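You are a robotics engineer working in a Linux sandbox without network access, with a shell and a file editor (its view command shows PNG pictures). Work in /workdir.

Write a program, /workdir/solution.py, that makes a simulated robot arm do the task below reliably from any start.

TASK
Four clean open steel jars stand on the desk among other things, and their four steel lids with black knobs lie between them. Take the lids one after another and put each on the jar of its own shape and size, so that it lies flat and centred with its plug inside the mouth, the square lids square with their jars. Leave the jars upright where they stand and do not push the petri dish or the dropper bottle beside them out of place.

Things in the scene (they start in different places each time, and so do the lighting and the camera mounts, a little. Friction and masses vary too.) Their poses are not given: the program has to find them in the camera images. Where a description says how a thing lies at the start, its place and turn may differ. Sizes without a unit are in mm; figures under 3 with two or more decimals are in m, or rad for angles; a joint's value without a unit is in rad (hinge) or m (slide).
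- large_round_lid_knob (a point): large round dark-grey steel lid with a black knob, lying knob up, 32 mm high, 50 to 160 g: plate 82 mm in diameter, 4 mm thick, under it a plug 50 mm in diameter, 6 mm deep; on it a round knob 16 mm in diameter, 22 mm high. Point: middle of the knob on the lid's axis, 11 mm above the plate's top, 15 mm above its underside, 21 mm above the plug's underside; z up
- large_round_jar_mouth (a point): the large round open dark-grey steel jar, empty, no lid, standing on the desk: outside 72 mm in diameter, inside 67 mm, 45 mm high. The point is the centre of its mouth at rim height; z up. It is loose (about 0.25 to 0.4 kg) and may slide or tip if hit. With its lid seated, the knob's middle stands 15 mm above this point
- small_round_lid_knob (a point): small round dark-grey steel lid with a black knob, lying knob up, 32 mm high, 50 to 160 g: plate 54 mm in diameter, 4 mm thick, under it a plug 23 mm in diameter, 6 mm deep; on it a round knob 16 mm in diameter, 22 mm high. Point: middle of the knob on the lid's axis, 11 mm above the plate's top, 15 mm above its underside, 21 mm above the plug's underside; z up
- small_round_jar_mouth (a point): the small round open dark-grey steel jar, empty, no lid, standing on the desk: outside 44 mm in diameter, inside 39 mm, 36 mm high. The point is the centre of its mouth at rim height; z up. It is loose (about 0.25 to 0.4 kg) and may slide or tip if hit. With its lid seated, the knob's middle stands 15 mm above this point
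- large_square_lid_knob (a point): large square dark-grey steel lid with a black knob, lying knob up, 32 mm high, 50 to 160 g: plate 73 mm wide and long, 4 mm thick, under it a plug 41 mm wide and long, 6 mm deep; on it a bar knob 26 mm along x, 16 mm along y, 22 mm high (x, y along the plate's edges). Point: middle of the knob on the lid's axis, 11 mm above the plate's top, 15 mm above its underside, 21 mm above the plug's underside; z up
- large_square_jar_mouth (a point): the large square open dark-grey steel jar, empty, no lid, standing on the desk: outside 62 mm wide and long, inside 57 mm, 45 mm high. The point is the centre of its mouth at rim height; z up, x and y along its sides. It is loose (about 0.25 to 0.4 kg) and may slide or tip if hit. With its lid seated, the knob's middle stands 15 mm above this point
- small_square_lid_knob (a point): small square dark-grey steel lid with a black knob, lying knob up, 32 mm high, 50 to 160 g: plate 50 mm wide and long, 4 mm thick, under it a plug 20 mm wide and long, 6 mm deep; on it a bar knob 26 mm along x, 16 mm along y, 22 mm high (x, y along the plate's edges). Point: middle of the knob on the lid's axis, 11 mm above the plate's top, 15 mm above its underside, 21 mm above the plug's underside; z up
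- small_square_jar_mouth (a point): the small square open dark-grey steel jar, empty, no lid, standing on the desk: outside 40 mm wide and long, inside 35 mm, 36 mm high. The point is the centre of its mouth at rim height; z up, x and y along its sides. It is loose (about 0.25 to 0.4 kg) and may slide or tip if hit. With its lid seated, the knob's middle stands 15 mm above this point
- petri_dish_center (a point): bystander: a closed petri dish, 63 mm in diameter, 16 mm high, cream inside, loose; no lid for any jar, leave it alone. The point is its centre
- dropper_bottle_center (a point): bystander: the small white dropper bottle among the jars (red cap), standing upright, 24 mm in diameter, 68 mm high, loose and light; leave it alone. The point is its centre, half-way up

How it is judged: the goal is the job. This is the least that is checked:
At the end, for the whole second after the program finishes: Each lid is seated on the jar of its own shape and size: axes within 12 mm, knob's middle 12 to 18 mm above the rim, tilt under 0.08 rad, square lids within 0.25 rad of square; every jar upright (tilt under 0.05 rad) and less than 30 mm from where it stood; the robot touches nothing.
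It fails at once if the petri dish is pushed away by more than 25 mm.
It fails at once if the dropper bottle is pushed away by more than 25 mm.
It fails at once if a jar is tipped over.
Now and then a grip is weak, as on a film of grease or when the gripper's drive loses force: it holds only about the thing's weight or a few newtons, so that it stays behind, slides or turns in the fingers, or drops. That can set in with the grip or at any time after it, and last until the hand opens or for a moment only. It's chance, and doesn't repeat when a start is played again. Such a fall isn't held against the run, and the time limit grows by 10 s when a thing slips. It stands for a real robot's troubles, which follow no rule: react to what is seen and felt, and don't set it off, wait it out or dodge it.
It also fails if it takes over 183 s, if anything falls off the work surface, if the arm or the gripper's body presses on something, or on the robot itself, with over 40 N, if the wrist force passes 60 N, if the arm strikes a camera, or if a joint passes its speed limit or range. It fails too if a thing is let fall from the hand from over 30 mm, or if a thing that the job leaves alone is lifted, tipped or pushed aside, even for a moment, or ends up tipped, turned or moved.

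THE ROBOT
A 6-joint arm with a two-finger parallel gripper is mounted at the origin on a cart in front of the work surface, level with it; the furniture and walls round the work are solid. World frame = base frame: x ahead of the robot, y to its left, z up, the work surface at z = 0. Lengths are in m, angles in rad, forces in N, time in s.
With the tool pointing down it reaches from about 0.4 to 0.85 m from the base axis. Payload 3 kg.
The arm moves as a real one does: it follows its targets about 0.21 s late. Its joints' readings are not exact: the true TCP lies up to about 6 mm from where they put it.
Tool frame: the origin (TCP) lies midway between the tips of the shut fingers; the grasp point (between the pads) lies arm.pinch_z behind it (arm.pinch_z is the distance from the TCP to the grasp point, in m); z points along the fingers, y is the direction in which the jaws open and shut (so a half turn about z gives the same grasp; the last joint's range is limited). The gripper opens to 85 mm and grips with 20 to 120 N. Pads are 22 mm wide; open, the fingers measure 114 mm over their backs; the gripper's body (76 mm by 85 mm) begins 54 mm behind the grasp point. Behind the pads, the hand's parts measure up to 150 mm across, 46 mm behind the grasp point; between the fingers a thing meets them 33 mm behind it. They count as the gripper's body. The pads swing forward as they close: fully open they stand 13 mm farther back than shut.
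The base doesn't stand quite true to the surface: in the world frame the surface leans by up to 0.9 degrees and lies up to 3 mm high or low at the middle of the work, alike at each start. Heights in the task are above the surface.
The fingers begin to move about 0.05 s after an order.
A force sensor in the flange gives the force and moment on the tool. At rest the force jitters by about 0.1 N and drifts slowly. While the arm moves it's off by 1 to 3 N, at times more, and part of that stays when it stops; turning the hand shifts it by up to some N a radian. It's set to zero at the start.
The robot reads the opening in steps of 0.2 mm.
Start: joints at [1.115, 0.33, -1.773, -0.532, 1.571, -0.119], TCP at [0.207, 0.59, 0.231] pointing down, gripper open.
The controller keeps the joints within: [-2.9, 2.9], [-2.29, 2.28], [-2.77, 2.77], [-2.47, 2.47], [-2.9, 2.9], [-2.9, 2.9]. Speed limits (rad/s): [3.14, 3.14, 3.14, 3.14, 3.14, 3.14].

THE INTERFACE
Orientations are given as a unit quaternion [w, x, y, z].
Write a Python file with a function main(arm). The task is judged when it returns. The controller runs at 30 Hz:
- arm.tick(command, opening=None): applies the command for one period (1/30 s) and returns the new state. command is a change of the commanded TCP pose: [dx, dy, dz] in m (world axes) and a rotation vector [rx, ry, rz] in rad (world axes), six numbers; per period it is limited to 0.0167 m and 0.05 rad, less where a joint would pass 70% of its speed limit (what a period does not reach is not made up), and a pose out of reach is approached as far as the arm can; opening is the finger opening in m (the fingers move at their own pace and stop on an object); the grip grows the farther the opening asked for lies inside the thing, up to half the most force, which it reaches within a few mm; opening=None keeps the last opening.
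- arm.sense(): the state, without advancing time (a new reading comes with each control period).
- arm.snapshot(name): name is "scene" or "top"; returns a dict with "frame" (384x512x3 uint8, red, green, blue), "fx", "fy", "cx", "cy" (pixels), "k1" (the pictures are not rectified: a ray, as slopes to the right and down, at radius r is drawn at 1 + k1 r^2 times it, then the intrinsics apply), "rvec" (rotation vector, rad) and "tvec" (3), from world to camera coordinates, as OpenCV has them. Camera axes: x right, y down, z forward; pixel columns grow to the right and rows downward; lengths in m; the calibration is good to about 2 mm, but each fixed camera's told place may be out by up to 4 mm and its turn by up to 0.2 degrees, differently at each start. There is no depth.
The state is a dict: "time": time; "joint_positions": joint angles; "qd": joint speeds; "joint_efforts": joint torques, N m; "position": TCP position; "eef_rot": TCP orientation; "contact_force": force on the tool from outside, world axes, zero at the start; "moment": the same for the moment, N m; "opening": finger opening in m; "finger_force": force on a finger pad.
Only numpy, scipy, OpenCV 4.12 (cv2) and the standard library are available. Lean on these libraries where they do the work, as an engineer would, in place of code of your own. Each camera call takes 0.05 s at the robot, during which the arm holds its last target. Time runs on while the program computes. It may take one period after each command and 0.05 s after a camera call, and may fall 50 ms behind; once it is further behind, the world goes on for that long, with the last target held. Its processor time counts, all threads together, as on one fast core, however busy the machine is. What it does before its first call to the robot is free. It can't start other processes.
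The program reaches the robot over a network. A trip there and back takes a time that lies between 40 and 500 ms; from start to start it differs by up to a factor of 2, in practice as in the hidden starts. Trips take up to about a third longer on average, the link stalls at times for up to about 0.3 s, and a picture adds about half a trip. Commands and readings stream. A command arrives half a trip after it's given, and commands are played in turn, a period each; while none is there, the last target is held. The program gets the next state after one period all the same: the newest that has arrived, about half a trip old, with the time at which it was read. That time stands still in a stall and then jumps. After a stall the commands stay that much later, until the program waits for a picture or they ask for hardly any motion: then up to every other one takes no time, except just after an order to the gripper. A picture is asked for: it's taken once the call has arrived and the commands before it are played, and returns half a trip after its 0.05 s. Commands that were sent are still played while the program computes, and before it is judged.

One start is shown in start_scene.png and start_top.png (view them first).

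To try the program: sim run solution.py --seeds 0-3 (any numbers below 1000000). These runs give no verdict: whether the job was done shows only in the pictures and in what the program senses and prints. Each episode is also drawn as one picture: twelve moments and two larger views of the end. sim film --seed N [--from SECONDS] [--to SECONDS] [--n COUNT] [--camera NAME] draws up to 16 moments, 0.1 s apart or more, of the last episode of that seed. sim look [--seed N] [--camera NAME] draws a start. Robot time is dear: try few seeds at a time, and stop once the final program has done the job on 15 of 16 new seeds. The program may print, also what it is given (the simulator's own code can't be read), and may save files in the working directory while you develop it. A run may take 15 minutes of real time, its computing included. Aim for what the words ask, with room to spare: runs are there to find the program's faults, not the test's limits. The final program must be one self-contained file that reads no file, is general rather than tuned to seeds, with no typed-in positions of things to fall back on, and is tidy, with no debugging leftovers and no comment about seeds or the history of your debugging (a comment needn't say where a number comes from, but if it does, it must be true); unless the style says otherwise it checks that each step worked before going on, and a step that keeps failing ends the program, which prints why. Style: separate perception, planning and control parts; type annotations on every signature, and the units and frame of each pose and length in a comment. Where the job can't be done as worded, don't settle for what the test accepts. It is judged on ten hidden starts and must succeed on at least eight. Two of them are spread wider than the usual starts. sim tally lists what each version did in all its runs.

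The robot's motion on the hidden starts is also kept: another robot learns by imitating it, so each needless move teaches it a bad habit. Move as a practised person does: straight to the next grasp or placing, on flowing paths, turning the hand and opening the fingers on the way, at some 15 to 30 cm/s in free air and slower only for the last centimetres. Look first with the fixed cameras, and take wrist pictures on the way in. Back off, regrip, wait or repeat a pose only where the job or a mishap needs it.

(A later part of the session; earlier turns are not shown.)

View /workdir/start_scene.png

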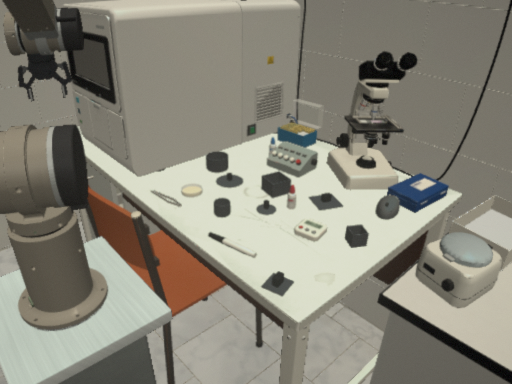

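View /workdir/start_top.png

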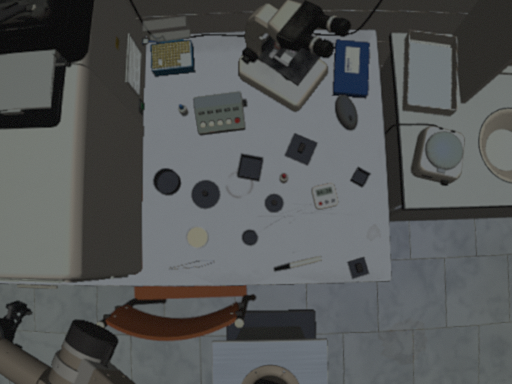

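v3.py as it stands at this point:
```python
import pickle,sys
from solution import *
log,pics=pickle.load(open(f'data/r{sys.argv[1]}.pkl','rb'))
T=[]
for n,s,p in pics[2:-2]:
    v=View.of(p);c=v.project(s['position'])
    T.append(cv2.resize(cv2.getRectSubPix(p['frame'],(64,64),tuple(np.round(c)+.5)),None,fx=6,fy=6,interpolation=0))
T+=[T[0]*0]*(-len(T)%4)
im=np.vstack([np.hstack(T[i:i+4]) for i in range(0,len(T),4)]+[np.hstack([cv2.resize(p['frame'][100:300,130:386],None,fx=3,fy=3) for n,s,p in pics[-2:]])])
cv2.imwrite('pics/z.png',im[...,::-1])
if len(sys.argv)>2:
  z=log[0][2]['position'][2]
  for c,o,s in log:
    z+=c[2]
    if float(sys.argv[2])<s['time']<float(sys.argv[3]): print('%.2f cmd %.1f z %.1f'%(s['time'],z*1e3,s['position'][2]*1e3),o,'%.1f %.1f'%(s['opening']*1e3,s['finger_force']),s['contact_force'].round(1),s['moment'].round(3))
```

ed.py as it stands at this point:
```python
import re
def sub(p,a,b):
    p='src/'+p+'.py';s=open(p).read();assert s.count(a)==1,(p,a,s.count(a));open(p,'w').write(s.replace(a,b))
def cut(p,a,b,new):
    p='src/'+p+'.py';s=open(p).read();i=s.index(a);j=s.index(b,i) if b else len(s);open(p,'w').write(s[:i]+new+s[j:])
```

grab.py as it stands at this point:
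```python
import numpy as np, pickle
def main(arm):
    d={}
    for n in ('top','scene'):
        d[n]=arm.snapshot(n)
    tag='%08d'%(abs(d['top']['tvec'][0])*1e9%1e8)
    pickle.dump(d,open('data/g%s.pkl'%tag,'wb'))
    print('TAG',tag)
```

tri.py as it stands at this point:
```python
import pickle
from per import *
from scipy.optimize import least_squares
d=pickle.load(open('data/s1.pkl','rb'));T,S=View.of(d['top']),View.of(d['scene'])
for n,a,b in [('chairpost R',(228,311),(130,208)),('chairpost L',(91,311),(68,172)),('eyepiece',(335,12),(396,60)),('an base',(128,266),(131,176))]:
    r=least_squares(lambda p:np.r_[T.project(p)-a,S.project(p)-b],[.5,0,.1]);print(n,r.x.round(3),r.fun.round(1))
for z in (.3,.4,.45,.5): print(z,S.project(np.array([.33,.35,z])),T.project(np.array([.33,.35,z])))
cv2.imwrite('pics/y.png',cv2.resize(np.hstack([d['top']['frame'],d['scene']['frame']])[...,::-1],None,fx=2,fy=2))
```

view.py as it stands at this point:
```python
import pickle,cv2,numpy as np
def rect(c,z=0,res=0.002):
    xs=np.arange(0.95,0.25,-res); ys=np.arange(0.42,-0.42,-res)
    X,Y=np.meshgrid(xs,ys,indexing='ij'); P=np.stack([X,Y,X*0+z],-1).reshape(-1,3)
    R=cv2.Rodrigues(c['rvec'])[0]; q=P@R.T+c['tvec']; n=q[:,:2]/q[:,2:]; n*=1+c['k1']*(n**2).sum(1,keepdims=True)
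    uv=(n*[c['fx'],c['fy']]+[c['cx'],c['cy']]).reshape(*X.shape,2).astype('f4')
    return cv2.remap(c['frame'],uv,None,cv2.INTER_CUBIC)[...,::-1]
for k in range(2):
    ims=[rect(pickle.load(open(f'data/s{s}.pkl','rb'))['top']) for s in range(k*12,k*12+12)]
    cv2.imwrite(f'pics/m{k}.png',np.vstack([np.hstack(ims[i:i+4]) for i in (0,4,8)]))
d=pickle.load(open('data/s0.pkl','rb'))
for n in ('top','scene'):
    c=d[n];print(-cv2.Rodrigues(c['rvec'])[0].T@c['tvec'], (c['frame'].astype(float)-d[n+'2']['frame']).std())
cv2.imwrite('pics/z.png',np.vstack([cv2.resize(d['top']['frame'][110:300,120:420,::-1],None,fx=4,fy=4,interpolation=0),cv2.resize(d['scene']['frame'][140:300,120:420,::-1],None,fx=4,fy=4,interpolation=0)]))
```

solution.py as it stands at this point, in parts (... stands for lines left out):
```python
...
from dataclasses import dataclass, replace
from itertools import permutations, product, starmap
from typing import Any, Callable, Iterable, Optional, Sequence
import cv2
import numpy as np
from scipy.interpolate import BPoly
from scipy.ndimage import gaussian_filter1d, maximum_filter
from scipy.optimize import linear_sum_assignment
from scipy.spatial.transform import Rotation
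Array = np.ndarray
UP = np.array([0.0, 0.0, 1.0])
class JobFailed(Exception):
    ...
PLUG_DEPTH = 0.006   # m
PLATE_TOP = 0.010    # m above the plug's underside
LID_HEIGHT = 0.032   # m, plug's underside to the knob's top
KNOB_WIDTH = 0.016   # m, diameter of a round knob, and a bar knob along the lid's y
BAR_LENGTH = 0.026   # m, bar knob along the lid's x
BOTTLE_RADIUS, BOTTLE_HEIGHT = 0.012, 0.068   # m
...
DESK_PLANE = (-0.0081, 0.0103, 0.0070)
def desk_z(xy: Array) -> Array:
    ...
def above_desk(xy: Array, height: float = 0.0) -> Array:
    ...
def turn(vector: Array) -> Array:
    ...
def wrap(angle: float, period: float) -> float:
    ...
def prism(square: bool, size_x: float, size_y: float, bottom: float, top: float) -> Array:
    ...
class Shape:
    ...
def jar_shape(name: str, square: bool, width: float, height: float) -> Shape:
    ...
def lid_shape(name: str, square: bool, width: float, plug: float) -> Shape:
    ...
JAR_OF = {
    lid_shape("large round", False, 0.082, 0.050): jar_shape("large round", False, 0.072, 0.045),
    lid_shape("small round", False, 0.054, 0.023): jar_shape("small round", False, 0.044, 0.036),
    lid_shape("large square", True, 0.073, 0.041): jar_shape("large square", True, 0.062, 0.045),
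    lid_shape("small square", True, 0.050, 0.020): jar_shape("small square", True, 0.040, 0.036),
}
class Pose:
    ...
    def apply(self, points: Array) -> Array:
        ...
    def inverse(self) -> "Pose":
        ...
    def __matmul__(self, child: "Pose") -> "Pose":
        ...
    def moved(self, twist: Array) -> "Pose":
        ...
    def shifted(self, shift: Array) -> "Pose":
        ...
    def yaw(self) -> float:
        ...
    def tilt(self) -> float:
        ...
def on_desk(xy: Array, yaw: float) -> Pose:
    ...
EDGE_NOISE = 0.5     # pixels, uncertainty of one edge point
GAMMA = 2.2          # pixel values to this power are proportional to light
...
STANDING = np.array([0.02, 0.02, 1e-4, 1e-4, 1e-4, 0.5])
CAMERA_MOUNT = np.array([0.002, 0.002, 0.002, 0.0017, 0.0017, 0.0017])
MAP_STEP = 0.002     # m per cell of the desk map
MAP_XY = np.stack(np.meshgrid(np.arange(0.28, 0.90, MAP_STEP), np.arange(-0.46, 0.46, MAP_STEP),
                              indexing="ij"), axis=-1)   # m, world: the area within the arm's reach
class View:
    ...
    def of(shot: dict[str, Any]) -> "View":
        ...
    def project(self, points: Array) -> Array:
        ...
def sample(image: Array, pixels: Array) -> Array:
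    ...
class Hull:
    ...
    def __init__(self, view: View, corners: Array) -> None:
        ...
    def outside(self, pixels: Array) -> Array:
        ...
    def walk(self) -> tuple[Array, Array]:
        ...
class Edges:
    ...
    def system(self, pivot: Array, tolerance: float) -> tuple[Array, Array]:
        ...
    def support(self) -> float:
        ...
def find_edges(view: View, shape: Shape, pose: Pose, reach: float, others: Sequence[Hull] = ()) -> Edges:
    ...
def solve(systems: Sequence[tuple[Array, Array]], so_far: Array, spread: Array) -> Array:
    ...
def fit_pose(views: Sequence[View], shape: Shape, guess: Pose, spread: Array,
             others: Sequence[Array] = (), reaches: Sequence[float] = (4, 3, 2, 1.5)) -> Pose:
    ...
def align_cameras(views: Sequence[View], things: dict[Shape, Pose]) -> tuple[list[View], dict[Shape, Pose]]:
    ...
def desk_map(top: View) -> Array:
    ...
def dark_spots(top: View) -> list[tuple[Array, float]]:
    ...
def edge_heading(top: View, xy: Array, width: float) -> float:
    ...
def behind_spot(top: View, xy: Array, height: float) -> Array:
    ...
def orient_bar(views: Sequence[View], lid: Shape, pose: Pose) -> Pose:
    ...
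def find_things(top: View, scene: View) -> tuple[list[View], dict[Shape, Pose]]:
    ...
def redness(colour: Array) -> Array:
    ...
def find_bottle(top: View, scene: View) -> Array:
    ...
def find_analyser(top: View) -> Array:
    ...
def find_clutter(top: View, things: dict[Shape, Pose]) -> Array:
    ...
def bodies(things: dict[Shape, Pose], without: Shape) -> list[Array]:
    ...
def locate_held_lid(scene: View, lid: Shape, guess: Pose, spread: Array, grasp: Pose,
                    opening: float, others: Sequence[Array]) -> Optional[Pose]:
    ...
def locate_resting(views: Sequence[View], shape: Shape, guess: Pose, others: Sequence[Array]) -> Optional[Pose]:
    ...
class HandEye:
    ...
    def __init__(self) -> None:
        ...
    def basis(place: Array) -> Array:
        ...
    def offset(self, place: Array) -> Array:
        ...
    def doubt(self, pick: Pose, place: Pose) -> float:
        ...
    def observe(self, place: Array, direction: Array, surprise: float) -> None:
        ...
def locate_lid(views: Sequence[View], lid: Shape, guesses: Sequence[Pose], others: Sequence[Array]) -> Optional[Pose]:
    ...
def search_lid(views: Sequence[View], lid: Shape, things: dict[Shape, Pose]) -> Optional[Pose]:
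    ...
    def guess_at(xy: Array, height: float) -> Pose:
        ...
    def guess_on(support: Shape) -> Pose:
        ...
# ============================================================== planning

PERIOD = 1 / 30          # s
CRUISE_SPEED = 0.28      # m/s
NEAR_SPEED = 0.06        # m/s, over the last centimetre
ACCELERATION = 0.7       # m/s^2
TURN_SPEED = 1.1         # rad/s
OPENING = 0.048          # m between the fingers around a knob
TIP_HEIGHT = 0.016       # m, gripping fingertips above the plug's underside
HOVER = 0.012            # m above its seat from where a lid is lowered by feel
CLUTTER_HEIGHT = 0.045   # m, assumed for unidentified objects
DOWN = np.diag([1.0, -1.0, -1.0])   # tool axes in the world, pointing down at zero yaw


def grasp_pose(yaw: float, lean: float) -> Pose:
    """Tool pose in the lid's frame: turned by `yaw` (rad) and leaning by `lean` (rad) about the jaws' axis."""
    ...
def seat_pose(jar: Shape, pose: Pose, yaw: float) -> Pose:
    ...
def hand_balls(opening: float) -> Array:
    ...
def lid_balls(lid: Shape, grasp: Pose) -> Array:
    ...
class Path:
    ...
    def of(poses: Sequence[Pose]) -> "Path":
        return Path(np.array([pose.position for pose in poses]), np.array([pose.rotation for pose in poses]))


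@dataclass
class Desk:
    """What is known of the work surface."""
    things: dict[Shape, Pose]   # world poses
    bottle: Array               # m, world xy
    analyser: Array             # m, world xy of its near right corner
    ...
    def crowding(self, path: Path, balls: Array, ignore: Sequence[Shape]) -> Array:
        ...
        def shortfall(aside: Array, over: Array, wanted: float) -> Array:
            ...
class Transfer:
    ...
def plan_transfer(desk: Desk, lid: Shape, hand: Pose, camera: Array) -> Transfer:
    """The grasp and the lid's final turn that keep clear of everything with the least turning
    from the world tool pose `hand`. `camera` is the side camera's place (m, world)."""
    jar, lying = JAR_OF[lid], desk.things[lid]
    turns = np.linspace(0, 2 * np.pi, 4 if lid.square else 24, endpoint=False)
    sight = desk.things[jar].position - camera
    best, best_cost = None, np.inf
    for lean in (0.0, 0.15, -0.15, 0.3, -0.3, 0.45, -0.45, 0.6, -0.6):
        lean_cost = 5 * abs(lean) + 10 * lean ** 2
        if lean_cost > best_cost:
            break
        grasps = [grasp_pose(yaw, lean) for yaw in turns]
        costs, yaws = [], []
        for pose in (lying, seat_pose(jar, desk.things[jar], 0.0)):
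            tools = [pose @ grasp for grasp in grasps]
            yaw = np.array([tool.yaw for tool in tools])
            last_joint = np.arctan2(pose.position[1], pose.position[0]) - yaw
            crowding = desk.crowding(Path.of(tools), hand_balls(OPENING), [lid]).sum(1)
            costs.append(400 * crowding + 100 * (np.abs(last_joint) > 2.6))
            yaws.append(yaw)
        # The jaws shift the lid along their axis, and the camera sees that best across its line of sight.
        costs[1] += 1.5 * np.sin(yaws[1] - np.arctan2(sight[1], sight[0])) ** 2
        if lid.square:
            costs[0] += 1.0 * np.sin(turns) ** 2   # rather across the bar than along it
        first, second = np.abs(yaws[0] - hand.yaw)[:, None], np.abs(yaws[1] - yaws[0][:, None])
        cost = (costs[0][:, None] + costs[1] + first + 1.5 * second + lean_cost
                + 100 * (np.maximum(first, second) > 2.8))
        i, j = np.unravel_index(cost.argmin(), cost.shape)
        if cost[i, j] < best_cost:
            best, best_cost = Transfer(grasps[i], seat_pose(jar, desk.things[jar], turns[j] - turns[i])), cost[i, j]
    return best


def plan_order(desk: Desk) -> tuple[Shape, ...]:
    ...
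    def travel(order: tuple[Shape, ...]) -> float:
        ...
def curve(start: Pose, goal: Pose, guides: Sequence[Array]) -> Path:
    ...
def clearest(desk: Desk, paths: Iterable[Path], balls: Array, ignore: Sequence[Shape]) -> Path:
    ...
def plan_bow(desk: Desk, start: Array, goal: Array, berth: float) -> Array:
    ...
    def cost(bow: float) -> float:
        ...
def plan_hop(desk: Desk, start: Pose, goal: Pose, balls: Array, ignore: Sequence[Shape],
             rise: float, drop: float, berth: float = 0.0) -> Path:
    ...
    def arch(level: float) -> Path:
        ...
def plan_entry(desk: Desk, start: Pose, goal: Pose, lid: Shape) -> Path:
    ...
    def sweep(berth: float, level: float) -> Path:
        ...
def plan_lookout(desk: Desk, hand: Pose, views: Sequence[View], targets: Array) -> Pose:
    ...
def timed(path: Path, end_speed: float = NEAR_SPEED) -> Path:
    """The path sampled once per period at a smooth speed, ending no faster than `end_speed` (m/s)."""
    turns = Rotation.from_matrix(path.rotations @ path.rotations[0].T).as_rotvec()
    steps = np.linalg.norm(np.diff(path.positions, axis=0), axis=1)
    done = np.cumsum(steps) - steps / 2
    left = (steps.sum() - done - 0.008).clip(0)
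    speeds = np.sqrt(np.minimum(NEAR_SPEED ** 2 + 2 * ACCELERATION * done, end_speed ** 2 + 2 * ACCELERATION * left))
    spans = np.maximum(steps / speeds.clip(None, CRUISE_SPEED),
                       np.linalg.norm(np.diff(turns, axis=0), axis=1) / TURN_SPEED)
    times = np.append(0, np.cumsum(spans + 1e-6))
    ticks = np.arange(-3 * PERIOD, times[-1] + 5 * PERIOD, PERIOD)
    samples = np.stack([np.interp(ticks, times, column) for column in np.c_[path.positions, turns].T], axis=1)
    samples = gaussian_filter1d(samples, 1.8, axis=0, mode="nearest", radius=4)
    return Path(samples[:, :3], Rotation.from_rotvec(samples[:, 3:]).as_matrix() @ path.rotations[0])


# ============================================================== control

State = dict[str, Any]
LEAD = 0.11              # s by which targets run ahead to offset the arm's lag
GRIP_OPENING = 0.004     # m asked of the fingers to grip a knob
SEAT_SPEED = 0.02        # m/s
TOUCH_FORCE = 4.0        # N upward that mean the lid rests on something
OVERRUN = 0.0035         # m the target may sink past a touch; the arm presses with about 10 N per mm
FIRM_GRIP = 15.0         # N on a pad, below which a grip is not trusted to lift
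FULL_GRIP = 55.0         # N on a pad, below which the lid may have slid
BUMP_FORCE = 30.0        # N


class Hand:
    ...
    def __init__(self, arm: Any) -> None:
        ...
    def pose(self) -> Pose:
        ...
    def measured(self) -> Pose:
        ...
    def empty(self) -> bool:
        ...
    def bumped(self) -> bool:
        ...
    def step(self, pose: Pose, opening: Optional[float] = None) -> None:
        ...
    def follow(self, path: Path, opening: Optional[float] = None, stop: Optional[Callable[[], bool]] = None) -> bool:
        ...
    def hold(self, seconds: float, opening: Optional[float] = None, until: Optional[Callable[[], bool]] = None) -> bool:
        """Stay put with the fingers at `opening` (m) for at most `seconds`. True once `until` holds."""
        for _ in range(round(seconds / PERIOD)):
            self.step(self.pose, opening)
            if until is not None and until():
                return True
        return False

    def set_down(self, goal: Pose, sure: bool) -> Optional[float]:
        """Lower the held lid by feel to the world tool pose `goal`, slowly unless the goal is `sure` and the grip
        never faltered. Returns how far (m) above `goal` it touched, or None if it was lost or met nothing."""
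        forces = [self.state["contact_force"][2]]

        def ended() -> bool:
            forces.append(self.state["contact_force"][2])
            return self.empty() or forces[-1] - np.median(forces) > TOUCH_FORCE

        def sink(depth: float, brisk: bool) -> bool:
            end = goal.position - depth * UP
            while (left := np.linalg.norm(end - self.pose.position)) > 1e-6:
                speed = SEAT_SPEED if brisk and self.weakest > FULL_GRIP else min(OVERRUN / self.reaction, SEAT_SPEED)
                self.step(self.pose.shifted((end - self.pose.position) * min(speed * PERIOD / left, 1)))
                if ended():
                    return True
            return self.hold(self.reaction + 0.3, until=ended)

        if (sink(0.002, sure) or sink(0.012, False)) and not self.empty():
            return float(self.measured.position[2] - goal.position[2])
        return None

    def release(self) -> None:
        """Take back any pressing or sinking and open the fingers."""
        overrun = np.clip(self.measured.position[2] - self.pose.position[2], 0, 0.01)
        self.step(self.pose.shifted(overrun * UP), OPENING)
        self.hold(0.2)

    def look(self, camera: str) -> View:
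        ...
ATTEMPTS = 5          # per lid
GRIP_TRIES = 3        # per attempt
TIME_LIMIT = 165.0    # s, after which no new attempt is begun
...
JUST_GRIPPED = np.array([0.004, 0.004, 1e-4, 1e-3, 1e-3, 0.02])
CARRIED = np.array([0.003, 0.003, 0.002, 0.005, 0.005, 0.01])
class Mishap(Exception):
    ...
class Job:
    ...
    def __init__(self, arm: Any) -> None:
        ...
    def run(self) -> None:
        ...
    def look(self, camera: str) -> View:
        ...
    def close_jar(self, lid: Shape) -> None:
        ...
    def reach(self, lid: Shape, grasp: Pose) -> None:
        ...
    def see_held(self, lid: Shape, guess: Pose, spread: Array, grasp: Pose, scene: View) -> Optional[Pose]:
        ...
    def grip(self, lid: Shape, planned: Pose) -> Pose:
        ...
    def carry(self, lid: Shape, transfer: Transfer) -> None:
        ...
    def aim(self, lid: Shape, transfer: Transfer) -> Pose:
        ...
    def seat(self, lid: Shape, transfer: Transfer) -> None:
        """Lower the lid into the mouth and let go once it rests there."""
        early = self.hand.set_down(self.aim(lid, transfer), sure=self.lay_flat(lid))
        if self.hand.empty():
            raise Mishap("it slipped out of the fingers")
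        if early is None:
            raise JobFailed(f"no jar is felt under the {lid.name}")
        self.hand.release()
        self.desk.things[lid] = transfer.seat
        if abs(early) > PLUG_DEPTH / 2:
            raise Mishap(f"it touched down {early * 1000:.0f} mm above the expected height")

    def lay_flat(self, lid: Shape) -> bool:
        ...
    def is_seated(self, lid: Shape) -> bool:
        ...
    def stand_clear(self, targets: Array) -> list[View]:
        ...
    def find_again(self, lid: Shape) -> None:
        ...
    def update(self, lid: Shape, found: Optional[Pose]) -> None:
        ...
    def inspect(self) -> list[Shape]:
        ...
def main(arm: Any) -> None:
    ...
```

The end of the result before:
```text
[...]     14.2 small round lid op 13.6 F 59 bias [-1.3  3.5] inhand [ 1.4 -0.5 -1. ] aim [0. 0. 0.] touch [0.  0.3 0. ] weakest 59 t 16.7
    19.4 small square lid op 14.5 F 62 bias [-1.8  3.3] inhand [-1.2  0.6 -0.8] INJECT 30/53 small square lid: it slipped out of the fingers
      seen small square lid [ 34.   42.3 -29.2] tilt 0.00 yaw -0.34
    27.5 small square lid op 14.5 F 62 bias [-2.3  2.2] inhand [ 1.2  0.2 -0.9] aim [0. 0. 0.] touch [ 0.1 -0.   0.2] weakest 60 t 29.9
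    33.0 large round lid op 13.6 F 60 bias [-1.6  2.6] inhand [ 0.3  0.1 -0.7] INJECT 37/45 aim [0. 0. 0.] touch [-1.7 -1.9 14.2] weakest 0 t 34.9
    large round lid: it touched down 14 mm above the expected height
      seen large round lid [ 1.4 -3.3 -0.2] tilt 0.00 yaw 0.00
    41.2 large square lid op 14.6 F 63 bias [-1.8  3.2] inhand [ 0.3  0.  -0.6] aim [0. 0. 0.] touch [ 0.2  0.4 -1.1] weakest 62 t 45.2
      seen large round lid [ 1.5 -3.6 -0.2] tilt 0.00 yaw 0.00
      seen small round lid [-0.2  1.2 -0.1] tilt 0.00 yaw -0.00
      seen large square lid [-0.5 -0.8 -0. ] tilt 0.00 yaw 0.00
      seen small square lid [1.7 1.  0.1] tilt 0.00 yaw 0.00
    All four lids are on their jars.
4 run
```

```bash
cd /workdir; python3 v3.py 14 41.3 46 | awk 'NR%3==0'; cp pics/z.png pics/y.png; python3 v3.py 16 34.2 35.4; python3 v3.py 13; sim film --seed 14 --from 39 --to 45.1 --n 6
```

View /workdir/pics/z.png

```text
41.39 cmd 53.6 z 65.8 None 14.9 22.8 [-0.2  1.5 -2.5] [0.021 0.095 0.018]
41.49 cmd 53.5 z 64.9 None 14.9 22.8 [ 0.8  2.5 -0.6] [-0.015  0.036  0.05 ]
41.58 cmd 52.7 z 61.6 None 14.9 22.8 [ 0.5  1.2 -0.4] [-0.01   0.037  0.037]
41.69 cmd 51.8 z 57.1 None 14.9 22.8 [ 0.9  0.4 -1. ] [-0.016  0.027  0.01 ]
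41.79 cmd 51.0 z 55.3 None 14.9 22.8 [ 0.5  1.5 -0.6] [-0.036  0.005  0.037]
41.88 cmd 50.1 z 54.8 None 14.9 22.8 [ 0.9  1.1 -0.8] [-0.016  0.024  0.047]
41.97 cmd 49.3 z 54.4 None 14.9 22.8 [ 1.1  1.2 -0.8] [-0.007  0.023  0.032]
42.08 cmd 48.5 z 53.7 None 14.9 22.8 [ 0.8  1.5 -0.3] [-0.021  0.019  0.029]
42.18 cmd 47.6 z 52.8 None 14.9 22.8 [ 1.   1.5 -0.4] [ 0.001 -0.008  0.043]
42.28 cmd 46.8 z 52.0 None 14.9 22.8 [ 1.4  1.2 -0.3] [-0.038  0.016  0.04 ]
42.38 cmd 45.9 z 51.1 None 14.9 22.8 [ 0.9  1.4 -0.4] [-0.015  0.008  0.027]
42.48 cmd 45.1 z 50.3 None 14.9 22.8 [ 1.3  1.7 -0.6] [-0.02   0.011  0.023]
42.57 cmd 44.3 z 49.6 None 14.9 22.8 [ 1.4  1.1 -0.7] [-0.016  0.017  0.034]
42.68 cmd 43.4 z 48.6 None 14.9 22.8 [ 1.1  1.1 -0.6] [-0.019  0.022  0.041]
42.78 cmd 42.6 z 47.7 None 14.9 22.8 [ 0.7  0.8 -1. ] [-0.013  0.015  0.037]
42.89 cmd 41.7 z 46.8 None 14.9 22.8 [ 0.9  0.9 -1. ] [-0.026  0.009  0.015]
42.98 cmd 40.9 z 46.0 None 14.9 22.8 [ 0.6  0.5 -0.6] [0.002 0.02  0.004]
43.09 cmd 40.1 z 45.1 None 14.9 22.8 [ 0.9  1.1 -0.7] [0.002 0.012 0.039]
43.18 cmd 39.8 z 44.3 None 14.9 22.8 [ 0.7  0.7 -0.6] [-0.024  0.014  0.03 ]
43.28 cmd 39.8 z 43.5 None 14.9 22.8 [ 1.1  0.6 -0.6] [-0.017  0.018  0.018]
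43.38 cmd 39.8 z 42.7 None 14.9 22.8 [ 1.1  1.3 -0.8] [-0.025  0.007  0.015]
43.48 cmd 39.8 z 41.8 None 14.9 22.8 [ 1.   1.  -0.4] [-0.029  0.012  0.035]
43.59 cmd 39.8 z 40.9 None 14.9 22.8 [ 1.1  1.1 -0.2] [-0.028  0.024  0.02 ]
43.68 cmd 39.8 z 40.7 None 14.9 22.8 [0.5 1.4 2.1] [0.045 0.088 0.048]
43.78 cmd 39.8 z 40.5 None 14.9 22.8 [1.2 0.8 2.2] [-0.063 -0.032  0.029]
43.89 cmd 39.5 z 40.4 None 14.9 22.8 [1.5 0.7 2.2] [-0.093 -0.076  0.029]
43.98 cmd 38.7 z 40.3 None 14.9 22.8 [1.7 0.6 2. ] [-0.088 -0.081  0.026]
44.08 cmd 37.8 z 40.3 None 14.9 22.8 [1.6 0.7 2.2] [-0.104 -0.087  0.021]
44.18 cmd 37.0 z 40.2 None 14.9 22.8 [1.4 0.7 2.2] [-0.089 -0.09   0.026]
44.28 cmd 36.1 z 40.2 None 14.9 22.8 [1.2 0.7 2.6] [-0.093 -0.07   0.039]
44.38 cmd 35.3 z 39.8 None 14.9 22.8 [0.4 1.6 2.3] [0.019 0.094 0.047]
44.48 cmd 34.5 z 39.3 None 14.9 22.8 [1.2 1.5 2.2] [-0.051 -0.019  0.04 ]
44.58 cmd 33.6 z 38.5 None 14.9 22.8 [0.7 1.3 1.8] [-0.072 -0.079  0.028]
44.69 cmd 32.8 z 37.6 None 14.9 22.8 [1.2 0.4 2.2] [-0.089 -0.1    0.038]
44.78 cmd 37.4 z 37.3 None 15.2 25.2 [-2.7  3.5 17.1] [0.388 0.573 0.038]
44.89 cmd 37.4 z 37.2 None 15.6 26.0 [-4.8  5.2 30.8] [0.741 1.03  0.036]
34.23 cmd 65.4 z 76.0 None 13.6 58.7 [-2.6  0.2 -0.9] [ 0.001  0.14  -0.063]
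34.26 cmd 64.3 z 77.5 0.019552 13.6 58.7 [-2.9  1.4 -1.1] [ 0.015  0.161 -0.099]
34.28 cmd 63.3 z 78.3 0.019552 13.6 58.7 [-2.3  2.1 -1.6] [ 0.033  0.144 -0.08 ]
34.32 cmd 62.8 z 79.3 0.019552 13.6 58.7 [-2.   1.4  0.1] [-0.     0.125 -0.064]
34.32 cmd 62.6 z 79.3 0.004 13.6 58.7 [-2.   1.4  0.1] [-0.     0.125 -0.064]
34.35 cmd 62.9 z 80.1 None 13.6 58.7 [-2.7 -0.   1.7] [-0.02   0.126 -0.068]
34.42 cmd 63.3 z 81.2 None 13.6 58.7 [-1.3  0.8 -0.4] [-0.018  0.082 -0.072]
34.46 cmd 63.7 z 81.5 None 13.6 58.7 [-1.2 -0.3 -0.6] [-0.005  0.068 -0.061]
34.49 cmd 63.9 z 81.5 None 13.6 58.7 [-1.2  0.5 -1.5] [ 0.043  0.064 -0.099]
34.52 cmd 63.9 z 81.2 None 13.6 58.7 [-2.4  1.1 -1.9] [ 0.017  0.081 -0.1  ]
34.56 cmd 64.0 z 80.6 None 13.6 58.7 [-3.7  1.2 -1.4] [ 0.012  0.099 -0.088]
34.58 cmd 63.3 z 80.0 None 13.6 58.7 [-2.3  1.1 -0.7] [ 0.022  0.056 -0.09 ]
34.62 cmd 62.6 z 78.7 None 13.6 58.7 [-1.7  1.  -1.6] [ 0.002  0.085 -0.086]
34.66 cmd 62.0 z 77.3 None 13.6 58.7 [-2.5 -0.1 -0.6] [-0.02   0.087 -0.086]
34.69 cmd 61.3 z 75.7 None 13.6 58.7 [-2.1 -0.3  0. ] [-0.014  0.09  -0.093]
34.73 cmd 60.6 z 73.9 None 13.6 58.7 [-1.8 -0.9  0.8] [-0.055  0.084 -0.067]
34.74 cmd 60.0 z 73.0 None 14.9 17.1 [-2.5 -0.3 -0.7] [-0.004  0.12  -0.074]
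34.77 cmd 59.8 z 71.0 None 18.8 0.0 [-2.4  0.8  0.3] [-0.013  0.111 -0.063]
34.82 cmd 59.5 z 68.6 None 19.6 0.0 [-3.3  1.3  0.5] [ 0.011  0.118 -0.067]
34.86 cmd 59.3 z 66.4 None 16.0 0.1 [-3.8  0.   0.3] [-0.002  0.159 -0.107]
34.89 cmd 59.1 z 66.2 None 11.9 55.9 [-7.5  1.2 19.1] [ 0.135  0.951 -0.088]
34.90 cmd 66.2 z 66.3 0.048 11.5 59.1 [-5.   0.6 11.8] [ 0.014  0.542 -0.078]
34.90 cmd 66.2 z 66.3 None 11.5 59.1 [-5.   0.6 11.8] [ 0.014  0.542 -0.078]
34.90 cmd 66.2 z 66.3 None 11.5 59.1 [-5.   0.6 11.8] [ 0.014  0.542 -0.078]
35.03 cmd 66.2 z 66.2 None 11.2 58.8 [-7.7 -0.  20. ] [ 0.082  1.146 -0.077]
35.03 cmd 66.2 z 66.2 None 11.2 58.8 [-7.7 -0.  20. ] [ 0.082  1.146 -0.077]
35.06 cmd 66.2 z 66.2 None 11.2 58.8 [-7.7  0.1 20.3] [ 0.076  1.142 -0.071]
35.09 cmd 66.2 z 66.2 None 11.2 58.9 [-8.1  0.1 21.2] [ 0.143  1.183 -0.086]
35.12 cmd 66.2 z 66.2 0.048 11.2 59.1 [-8.   0.7 22.4] [ 0.199  1.227 -0.069]
35.15 cmd 66.2 z 66.2 None 11.2 59.4 [-8.7  1.4 24.7] [ 0.299  1.32  -0.093]
35.21 cmd 66.2 z 66.1 None 11.2 60.1 [-9.8  2.6 30. ] [ 0.514  1.503 -0.076]
35.26 cmd 66.2 z 66.0 None 11.2 60.8 [-10.7   3.9  34.6] [ 0.658  1.665 -0.067]
35.27 cmd 66.2 z 66.0 None 11.2 61.0 [-11.2   3.8  36.1] [ 0.693  1.716 -0.08 ]
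35.31 cmd 66.2 z 66.0 None 11.2 61.4 [-11.2   3.6  38.3] [ 0.748  1.804 -0.088]
35.33 cmd 66.2 z 66.0 None 11.2 61.6 [-11.9   3.7  40.4] [ 0.78   1.873 -0.086]
35.37 cmd 67.0 z 65.9 0.048 11.2 62.0 [-12.1   3.5  42.5] [ 0.833  1.951 -0.084]
picture: /workdir/pics/part_0_14.png
```

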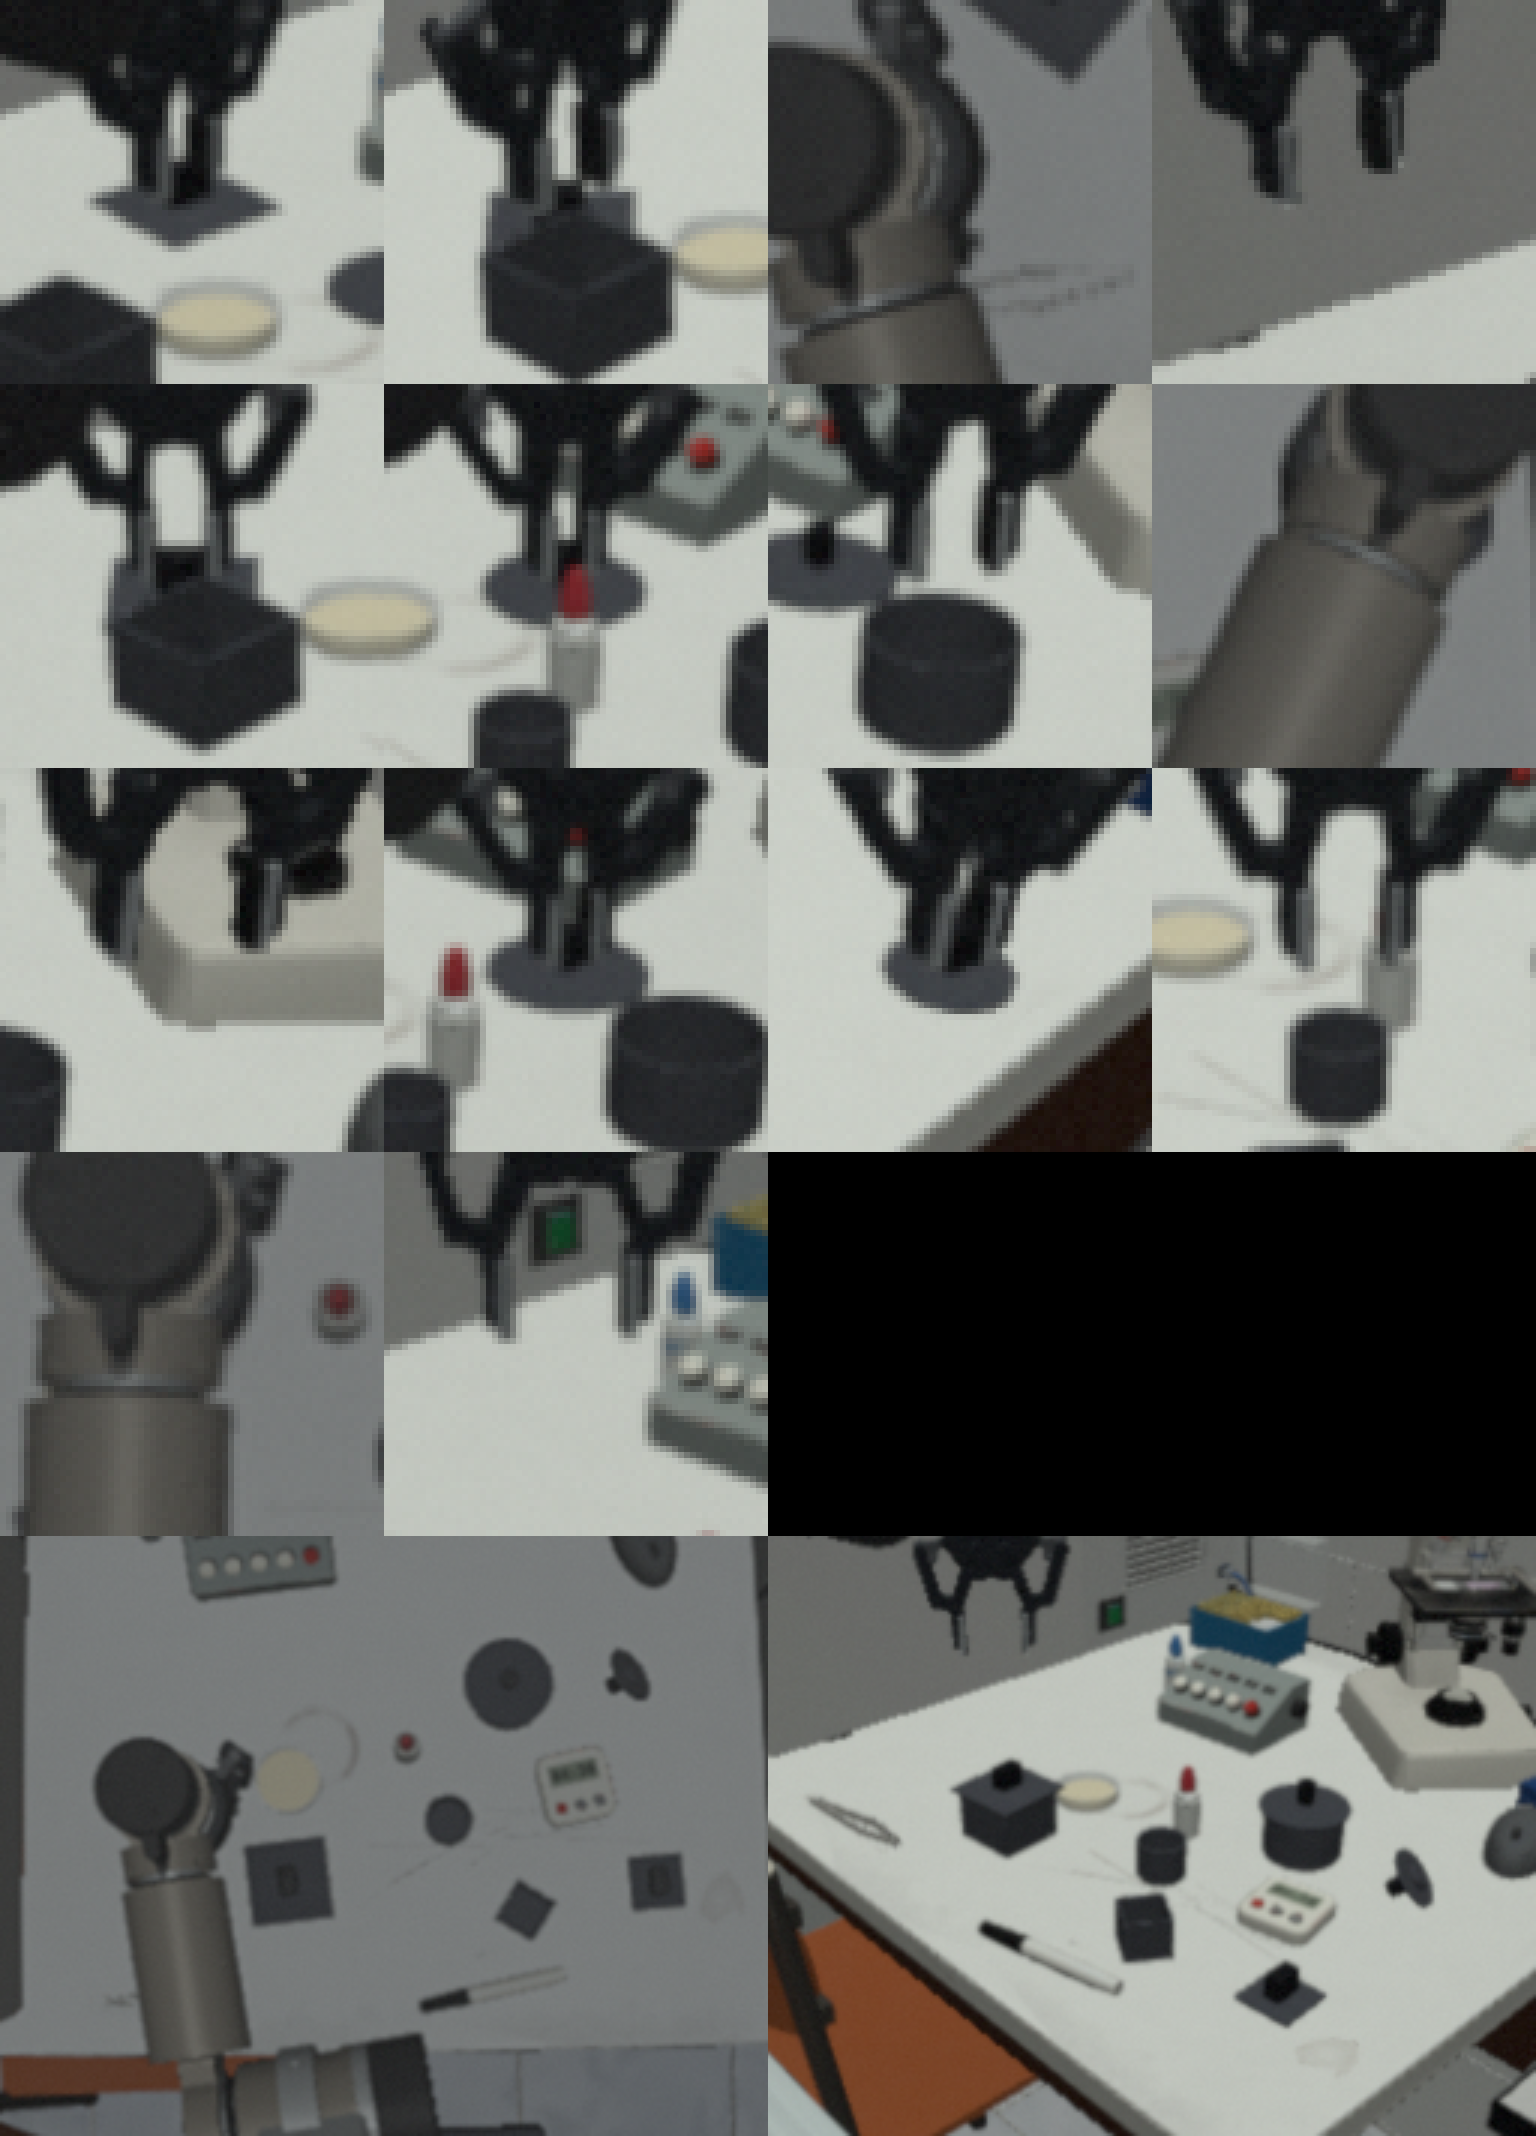

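```bash
cd /workdir; python3 - <<'E'
from ed import *
cut('e_ctl',"    def set_down","    def release",'''    def set_down(self, goal: Pose, sure: bool) -> Optional[float]:
        """Lower the held lid by feel to just below the world tool pose `goal`, slowly unless the goal is `sure`
        and the grip never faltered. Returns how far (m) above `goal` it touched, or None if no touch was felt."""
        forces = [self.state["contact_force"][2]]

        def ended() -> bool:
            forces.append(self.state["contact_force"][2])
            support = np.array(forces[-4:]) - np.median(forces)
            arrived = self.measured.position[2] < goal.position[2] + 0.001
            return self.empty() or support[-1] > TOUCH_FORCE or (arrived and support.min() > LIGHT_TOUCH)

        end = goal.position - (0.002 if sure else 0.004) * UP
        while (left := np.linalg.norm(end - self.pose.position)) > 1e-6:
            speed = SEAT_SPEED if sure and self.weakest > FULL_GRIP else min(OVERRUN / self.reaction, SEAT_SPEED)
            self.step(self.pose.shifted((end - self.pose.position) * min(speed * PERIOD / left, 1)))
            if ended():
                break
        else:
            if not self.hold(self.reaction + 0.5, until=ended):
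                return None
        return float(self.measured.position[2] - goal.position[2])

''')
sub('e_ctl',"OVERRUN = 0.0035 ","LIGHT_TOUCH = 0.8        # N that suffice at the expected height, as a slippery grip passes on little force\nOVERRUN = 0.003  ")
sub('d_plan',"HOVER = 0.012","HOVER = 0.014")
sub('d_plan',"TIP_HEIGHT = 0.016","TIP_HEIGHT = 0.017")
sub('f_job','''        if early is None:
            raise JobFailed(f"no jar is felt under the {lid.name}")
''','')
sub('f_job',"        if abs(early)",'''        if early is None:
            raise Mishap("no touch was felt at the jar")
        if abs(early)''')
sub('d_plan',"for pose in poses]))\n",'''for pose in poses]))

    def wrist_span(self) -> Array:
        """Distance (m) from the shoulder's axis to the first wrist joint; small where the arm is tightly folded."""
        tool, side_offset, wrist_link, shoulder_height = 0.227, 0.074, 0.232, 0.276   # m
        wrist = self.positions - tool * self.rotations[:, :, 2]
        outward = np.sqrt((wrist[:, :2] ** 2).sum(1) - side_offset ** 2) - wrist_link
        return np.hypot(outward, wrist[:, 2] - shoulder_height)
''')
sub('d_plan',"            costs.append(400 * crowding +","            folding = (0.16 - Path.of(tools).wrist_span()).clip(0)\n            costs.append(400 * crowding + 200 * folding +")
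sub('d_plan',"    spans = np.maximum(steps / speeds.clip(None, CRUISE_SPEED),","    limits = np.minimum(CRUISE_SPEED, SHOULDER_SPEED * path.wrist_span()[1:])\n    spans = np.maximum(steps / np.minimum(speeds, limits),")
sub('d_plan',"OPENING = 0.048","SHOULDER_SPEED = 1.35    # rad/s\nOPENING = 0.048")
E
cat src/*.py > solution.py
sim run grab.py --seeds 24-59 | awk '/^seed/{s=$2+0} /TAG/{system("mv data/g"$2".pkl data/s"s".pkl")}'
cat > t4.py <<'E'
import pickle
from solution import *
from scipy.optimize import least_squares
d=pickle.load(open('data/s1.pkl','rb'));T,S=View.of(d['top']),View.of(d['scene'])
r=least_squares(lambda p:np.r_[T.project(p)-(436,136),S.project(p)-(463,245)],[.5,0,.1]);print('mixer',r.x.round(3),r.fun.round(1))
for s in range(60):
    d=pickle.load(open(f'data/s{s}.pkl','rb'))
    try:
        v,th=find_things(View.of(d['top']),View.of(d['scene']));b=find_bottle(*v)
    except JobFailed as e: print(s,e);continue
    m=desk_map(v[0]);desk=Desk(th,b,find_analyser(v[0]),find_clutter(v[0],th))
    br=max(np.percentile(m[np.linalg.norm(MAP_XY-p.position[:2],axis=-1)<k.width*.35],90) for k,p in th.items())
    sup=[min(find_edges(w,k,p,1.5).support for k,p in th.items()) for w in v]
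    red=redness(sample(v[1].colour,v[1].project(above_desk(b,.068)-np.linspace(.003,.013,6)[:,None]*UP)[None])).mean()
    rt=redness(sample(v[0].colour,v[0].project(above_desk(b,.06))[None,None]))[0,0]
    P=np.array([p.position for p in th.values()]);R=np.hypot(P[:,0],P[:,1])
    L=[np.pi-plan_transfer(desk,l,Pose(UP,turn(UP)@DOWN),v[1].pose.position).grasp.tilt for l in JAR_OF]
    print(s,'bright %.2f sup %.2f %.2f red %.2f %.2f r %.2f %.2f y %.2f lean %.2f'%(br,*sup,red,rt,R.min(),R.max(),P[:,1].max(),max(L)),desk.analyser.round(3))
E
python3 t4.py
```

```text
mixer [ 0.66  -0.496  0.071] [ 2.1 -1.3 -1.7  0.4]
0 bright 0.42 sup 0.97 0.88 red 0.35 0.54 r 0.48 0.70 y 0.26 lean 0.00 [0.35  0.354]
1 bright 0.40 sup 0.97 0.84 red 0.58 0.51 r 0.45 0.70 y 0.28 lean 0.00 [0.346 0.354]
2 bright 0.36 sup 0.96 0.68 red 0.53 0.51 r 0.44 0.68 y 0.22 lean 0.00 [0.348 0.356]
3 bright 0.37 sup 0.96 0.76 red 0.48 0.51 r 0.42 0.70 y 0.23 lean 0.00 [0.346 0.354]
4 bright 0.38 sup 0.97 0.90 red 0.40 0.49 r 0.45 0.65 y 0.24 lean 0.00 [0.344 0.354]
5 bright 0.34 sup 0.97 0.87 red 0.55 0.52 r 0.43 0.66 y 0.27 lean 0.00 [0.348 0.354]
6 bright 0.45 sup 0.97 0.89 red 0.37 0.36 r 0.45 0.68 y 0.31 lean 0.30 [0.346 0.358]
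7 bright 0.35 sup 0.87 0.72 red 0.45 0.49 r 0.46 0.71 y 0.23 lean 0.00 [0.346 0.354]
8 bright 0.34 sup 0.97 0.84 red 0.38 0.49 r 0.45 0.71 y 0.20 lean 0.15 [0.35  0.354]
9 bright 0.34 sup 0.97 0.58 red 0.50 0.51 r 0.46 0.66 y 0.22 lean 0.00 [0.348 0.358]
10 bright 0.47 sup 0.95 0.65 red 0.44 0.43 r 0.46 0.70 y 0.29 lean 0.30 [0.348 0.356]
11 bright 0.37 sup 0.96 0.85 red 0.52 0.50 r 0.47 0.71 y 0.17 lean 0.00 [0.342 0.356]
12 bright 0.35 sup 0.96 0.73 red 0.43 0.52 r 0.45 0.71 y 0.26 lean 0.00 [0.348 0.354]
13 bright 0.45 sup 0.97 0.86 red 0.54 0.39 r 0.45 0.71 y 0.21 lean 0.00 [0.348 0.356]
14 bright 0.35 sup 0.97 0.89 red 0.41 0.54 r 0.44 0.70 y 0.22 lean 0.15 [0.346 0.358]
15 bright 0.46 sup 0.97 0.86 red 0.53 0.35 r 0.44 0.64 y 0.24 lean 0.00 [0.346 0.354]
16 bright 0.34 sup 0.97 0.75 red 0.51 0.51 r 0.45 0.69 y 0.23 lean 0.00 [0.346 0.354]
17 bright 0.44 sup 0.97 0.82 red 0.57 0.35 r 0.43 0.68 y 0.26 lean 0.00 [0.346 0.356]
18 bright 0.38 sup 0.82 0.87 red 0.42 0.54 r 0.48 0.70 y 0.24 lean 0.00 [0.35  0.356]
19 bright 0.45 sup 0.97 0.91 red 0.52 0.50 r 0.45 0.69 y 0.27 lean 0.00 [0.344 0.358]
20 bright 0.55 sup 0.96 0.92 red 0.53 0.46 r 0.47 0.71 y 0.20 lean 0.00 [0.346 0.35 ]
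21 bright 0.47 sup 0.96 0.82 red 0.52 0.38 r 0.43 0.69 y 0.22 lean 0.00 [0.348 0.356]
22 bright 0.38 sup 0.97 0.73 red 0.35 0.51 r 0.44 0.72 y 0.17 lean 0.00 [0.344 0.354]
23 bright 0.38 sup 0.97 0.91 red 0.44 0.53 r 0.45 0.70 y 0.15 lean 0.00 [0.35  0.352]
24 bright 0.46 sup 0.96 0.87 red 0.52 0.50 r 0.43 0.71 y 0.30 lean 0.15 [0.344 0.358]
25 bright 0.45 sup 0.97 0.89 red 0.57 0.36 r 0.45 0.66 y 0.21 lean 0.00 [0.342 0.352]
26 bright 0.44 sup 0.93 0.87 red 0.53 0.45 r 0.46 0.69 y 0.29 lean 0.00 [0.344 0.36 ]
27 bright 0.36 sup 0.97 0.89 red 0.53 0.48 r 0.46 0.72 y 0.25 lean 0.00 [0.346 0.356]
28 bright 0.35 sup 0.98 0.89 red 0.32 0.51 r 0.43 0.72 y 0.26 lean 0.00 [0.346 0.36 ]
29 bright 0.39 sup 0.95 0.87 red 0.56 0.52 r 0.44 0.68 y 0.27 lean 0.00 [0.346 0.352]
30 bright 0.41 sup 0.96 0.79 red 0.50 0.46 r 0.47 0.72 y 0.19 lean 0.00 [0.346 0.354]
31 bright 0.36 sup 0.97 0.89 red 0.37 0.50 r 0.44 0.71 y 0.24 lean 0.15 [0.35  0.354]
32 bright 0.38 sup 0.89 0.91 red 0.51 0.52 r 0.43 0.65 y 0.22 lean 0.00 [0.348 0.36 ]
33 bright 0.40 sup 0.96 0.92 red 0.39 0.48 r 0.45 0.69 y 0.26 lean 0.00 [0.348 0.354]
34 bright 0.49 sup 0.97 0.76 red 0.38 0.34 r 0.47 0.67 y 0.28 lean 0.15 [0.344 0.354]
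35 bright 0.49 sup 0.96 0.92 red 0.56 0.32 r 0.45 0.70 y 0.23 lean 0.00 [0.346 0.354]
36 bright 0.45 sup 0.97 0.73 red 0.52 0.39 r 0.46 0.72 y 0.25 lean 0.00 [0.346 0.354]
37 bright 0.34 sup 0.95 0.80 red 0.33 0.51 r 0.48 0.70 y 0.15 lean 0.00 [0.35  0.358]
38 bright 0.43 sup 0.96 0.83 red 0.53 0.41 r 0.44 0.67 y 0.24 lean 0.00 [0.348 0.356]
39 bright 0.36 sup 0.96 0.88 red 0.41 0.49 r 0.43 0.72 y 0.15 lean 0.00 [0.35  0.356]
40 bright 0.42 sup 0.97 0.87 red 0.55 0.38 r 0.44 0.69 y 0.25 lean 0.00 [0.348 0.354]
41 bright 0.51 sup 0.98 0.63 red 0.33 0.26 r 0.43 0.68 y 0.14 lean 0.00 [0.344 0.354]
42 bright 0.47 sup 0.96 0.86 red 0.51 0.36 r 0.48 0.68 y 0.28 lean 0.15 [0.35  0.356]
43 bright 0.36 sup 0.97 0.79 red 0.40 0.51 r 0.43 0.71 y 0.27 lean 0.00 [0.344 0.356]
44 bright 0.35 sup 0.96 0.85 red 0.55 0.50 r 0.48 0.70 y 0.26 lean 0.00 [0.348 0.354]
45 bright 0.39 sup 0.97 0.82 red 0.53 0.54 r 0.47 0.67 y 0.23 lean 0.00 [0.348 0.356]
46 bright 0.52 sup 0.97 0.87 red 0.38 0.52 r 0.44 0.72 y 0.23 lean 0.00 [0.348 0.352]
47 bright 0.36 sup 0.95 0.84 red 0.39 0.52 r 0.47 0.68 y 0.29 lean 0.00 [0.35  0.356]
48 bright 0.40 sup 0.98 0.87 red 0.34 0.51 r 0.43 0.71 y 0.29 lean 0.00 [0.35  0.352]
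49 bright 0.43 sup 0.96 0.88 red 0.41 0.40 r 0.47 0.67 y 0.28 lean 0.00 [0.348 0.356]
50 bright 0.40 sup 0.97 0.74 red 0.31 0.52 r 0.44 0.71 y 0.25 lean 0.00 [0.346 0.354]
51 bright 0.37 sup 0.97 0.59 red 0.49 0.48 r 0.46 0.72 y 0.22 lean 0.00 [0.346 0.352]
52 bright 0.38 sup 0.97 0.72 red 0.48 0.50 r 0.44 0.72 y 0.18 lean 0.00 [0.35  0.354]
53 bright 0.38 sup 0.97 0.76 red 0.52 0.53 r 0.46 0.72 y 0.25 lean 0.00 [0.348 0.356]
54 bright 0.49 sup 0.96 0.87 red 0.52 0.35 r 0.43 0.72 y 0.11 lean 0.00 [0.348 0.354]
55 bright 0.40 sup 0.97 0.86 red 0.34 0.45 r 0.45 0.72 y 0.26 lean 0.00 [0.346 0.356]
56 bright 0.38 sup 0.82 0.68 red 0.53 0.51 r 0.47 0.72 y 0.17 lean 0.00 [0.35  0.352]
57 bright 0.38 sup 0.95 0.79 red 0.55 0.51 r 0.43 0.72 y 0.26 lean 0.00 [0.348 0.354]
58 bright 0.47 sup 0.96 0.80 red 0.57 0.37 r 0.47 0.69 y 0.25 lean 0.00 [0.346 0.35 ]
59 bright 0.48 sup 0.97 0.85 red 0.44 0.45 r 0.46 0.70 y 0.24 lean 0.00 [0.348 0.352]
```

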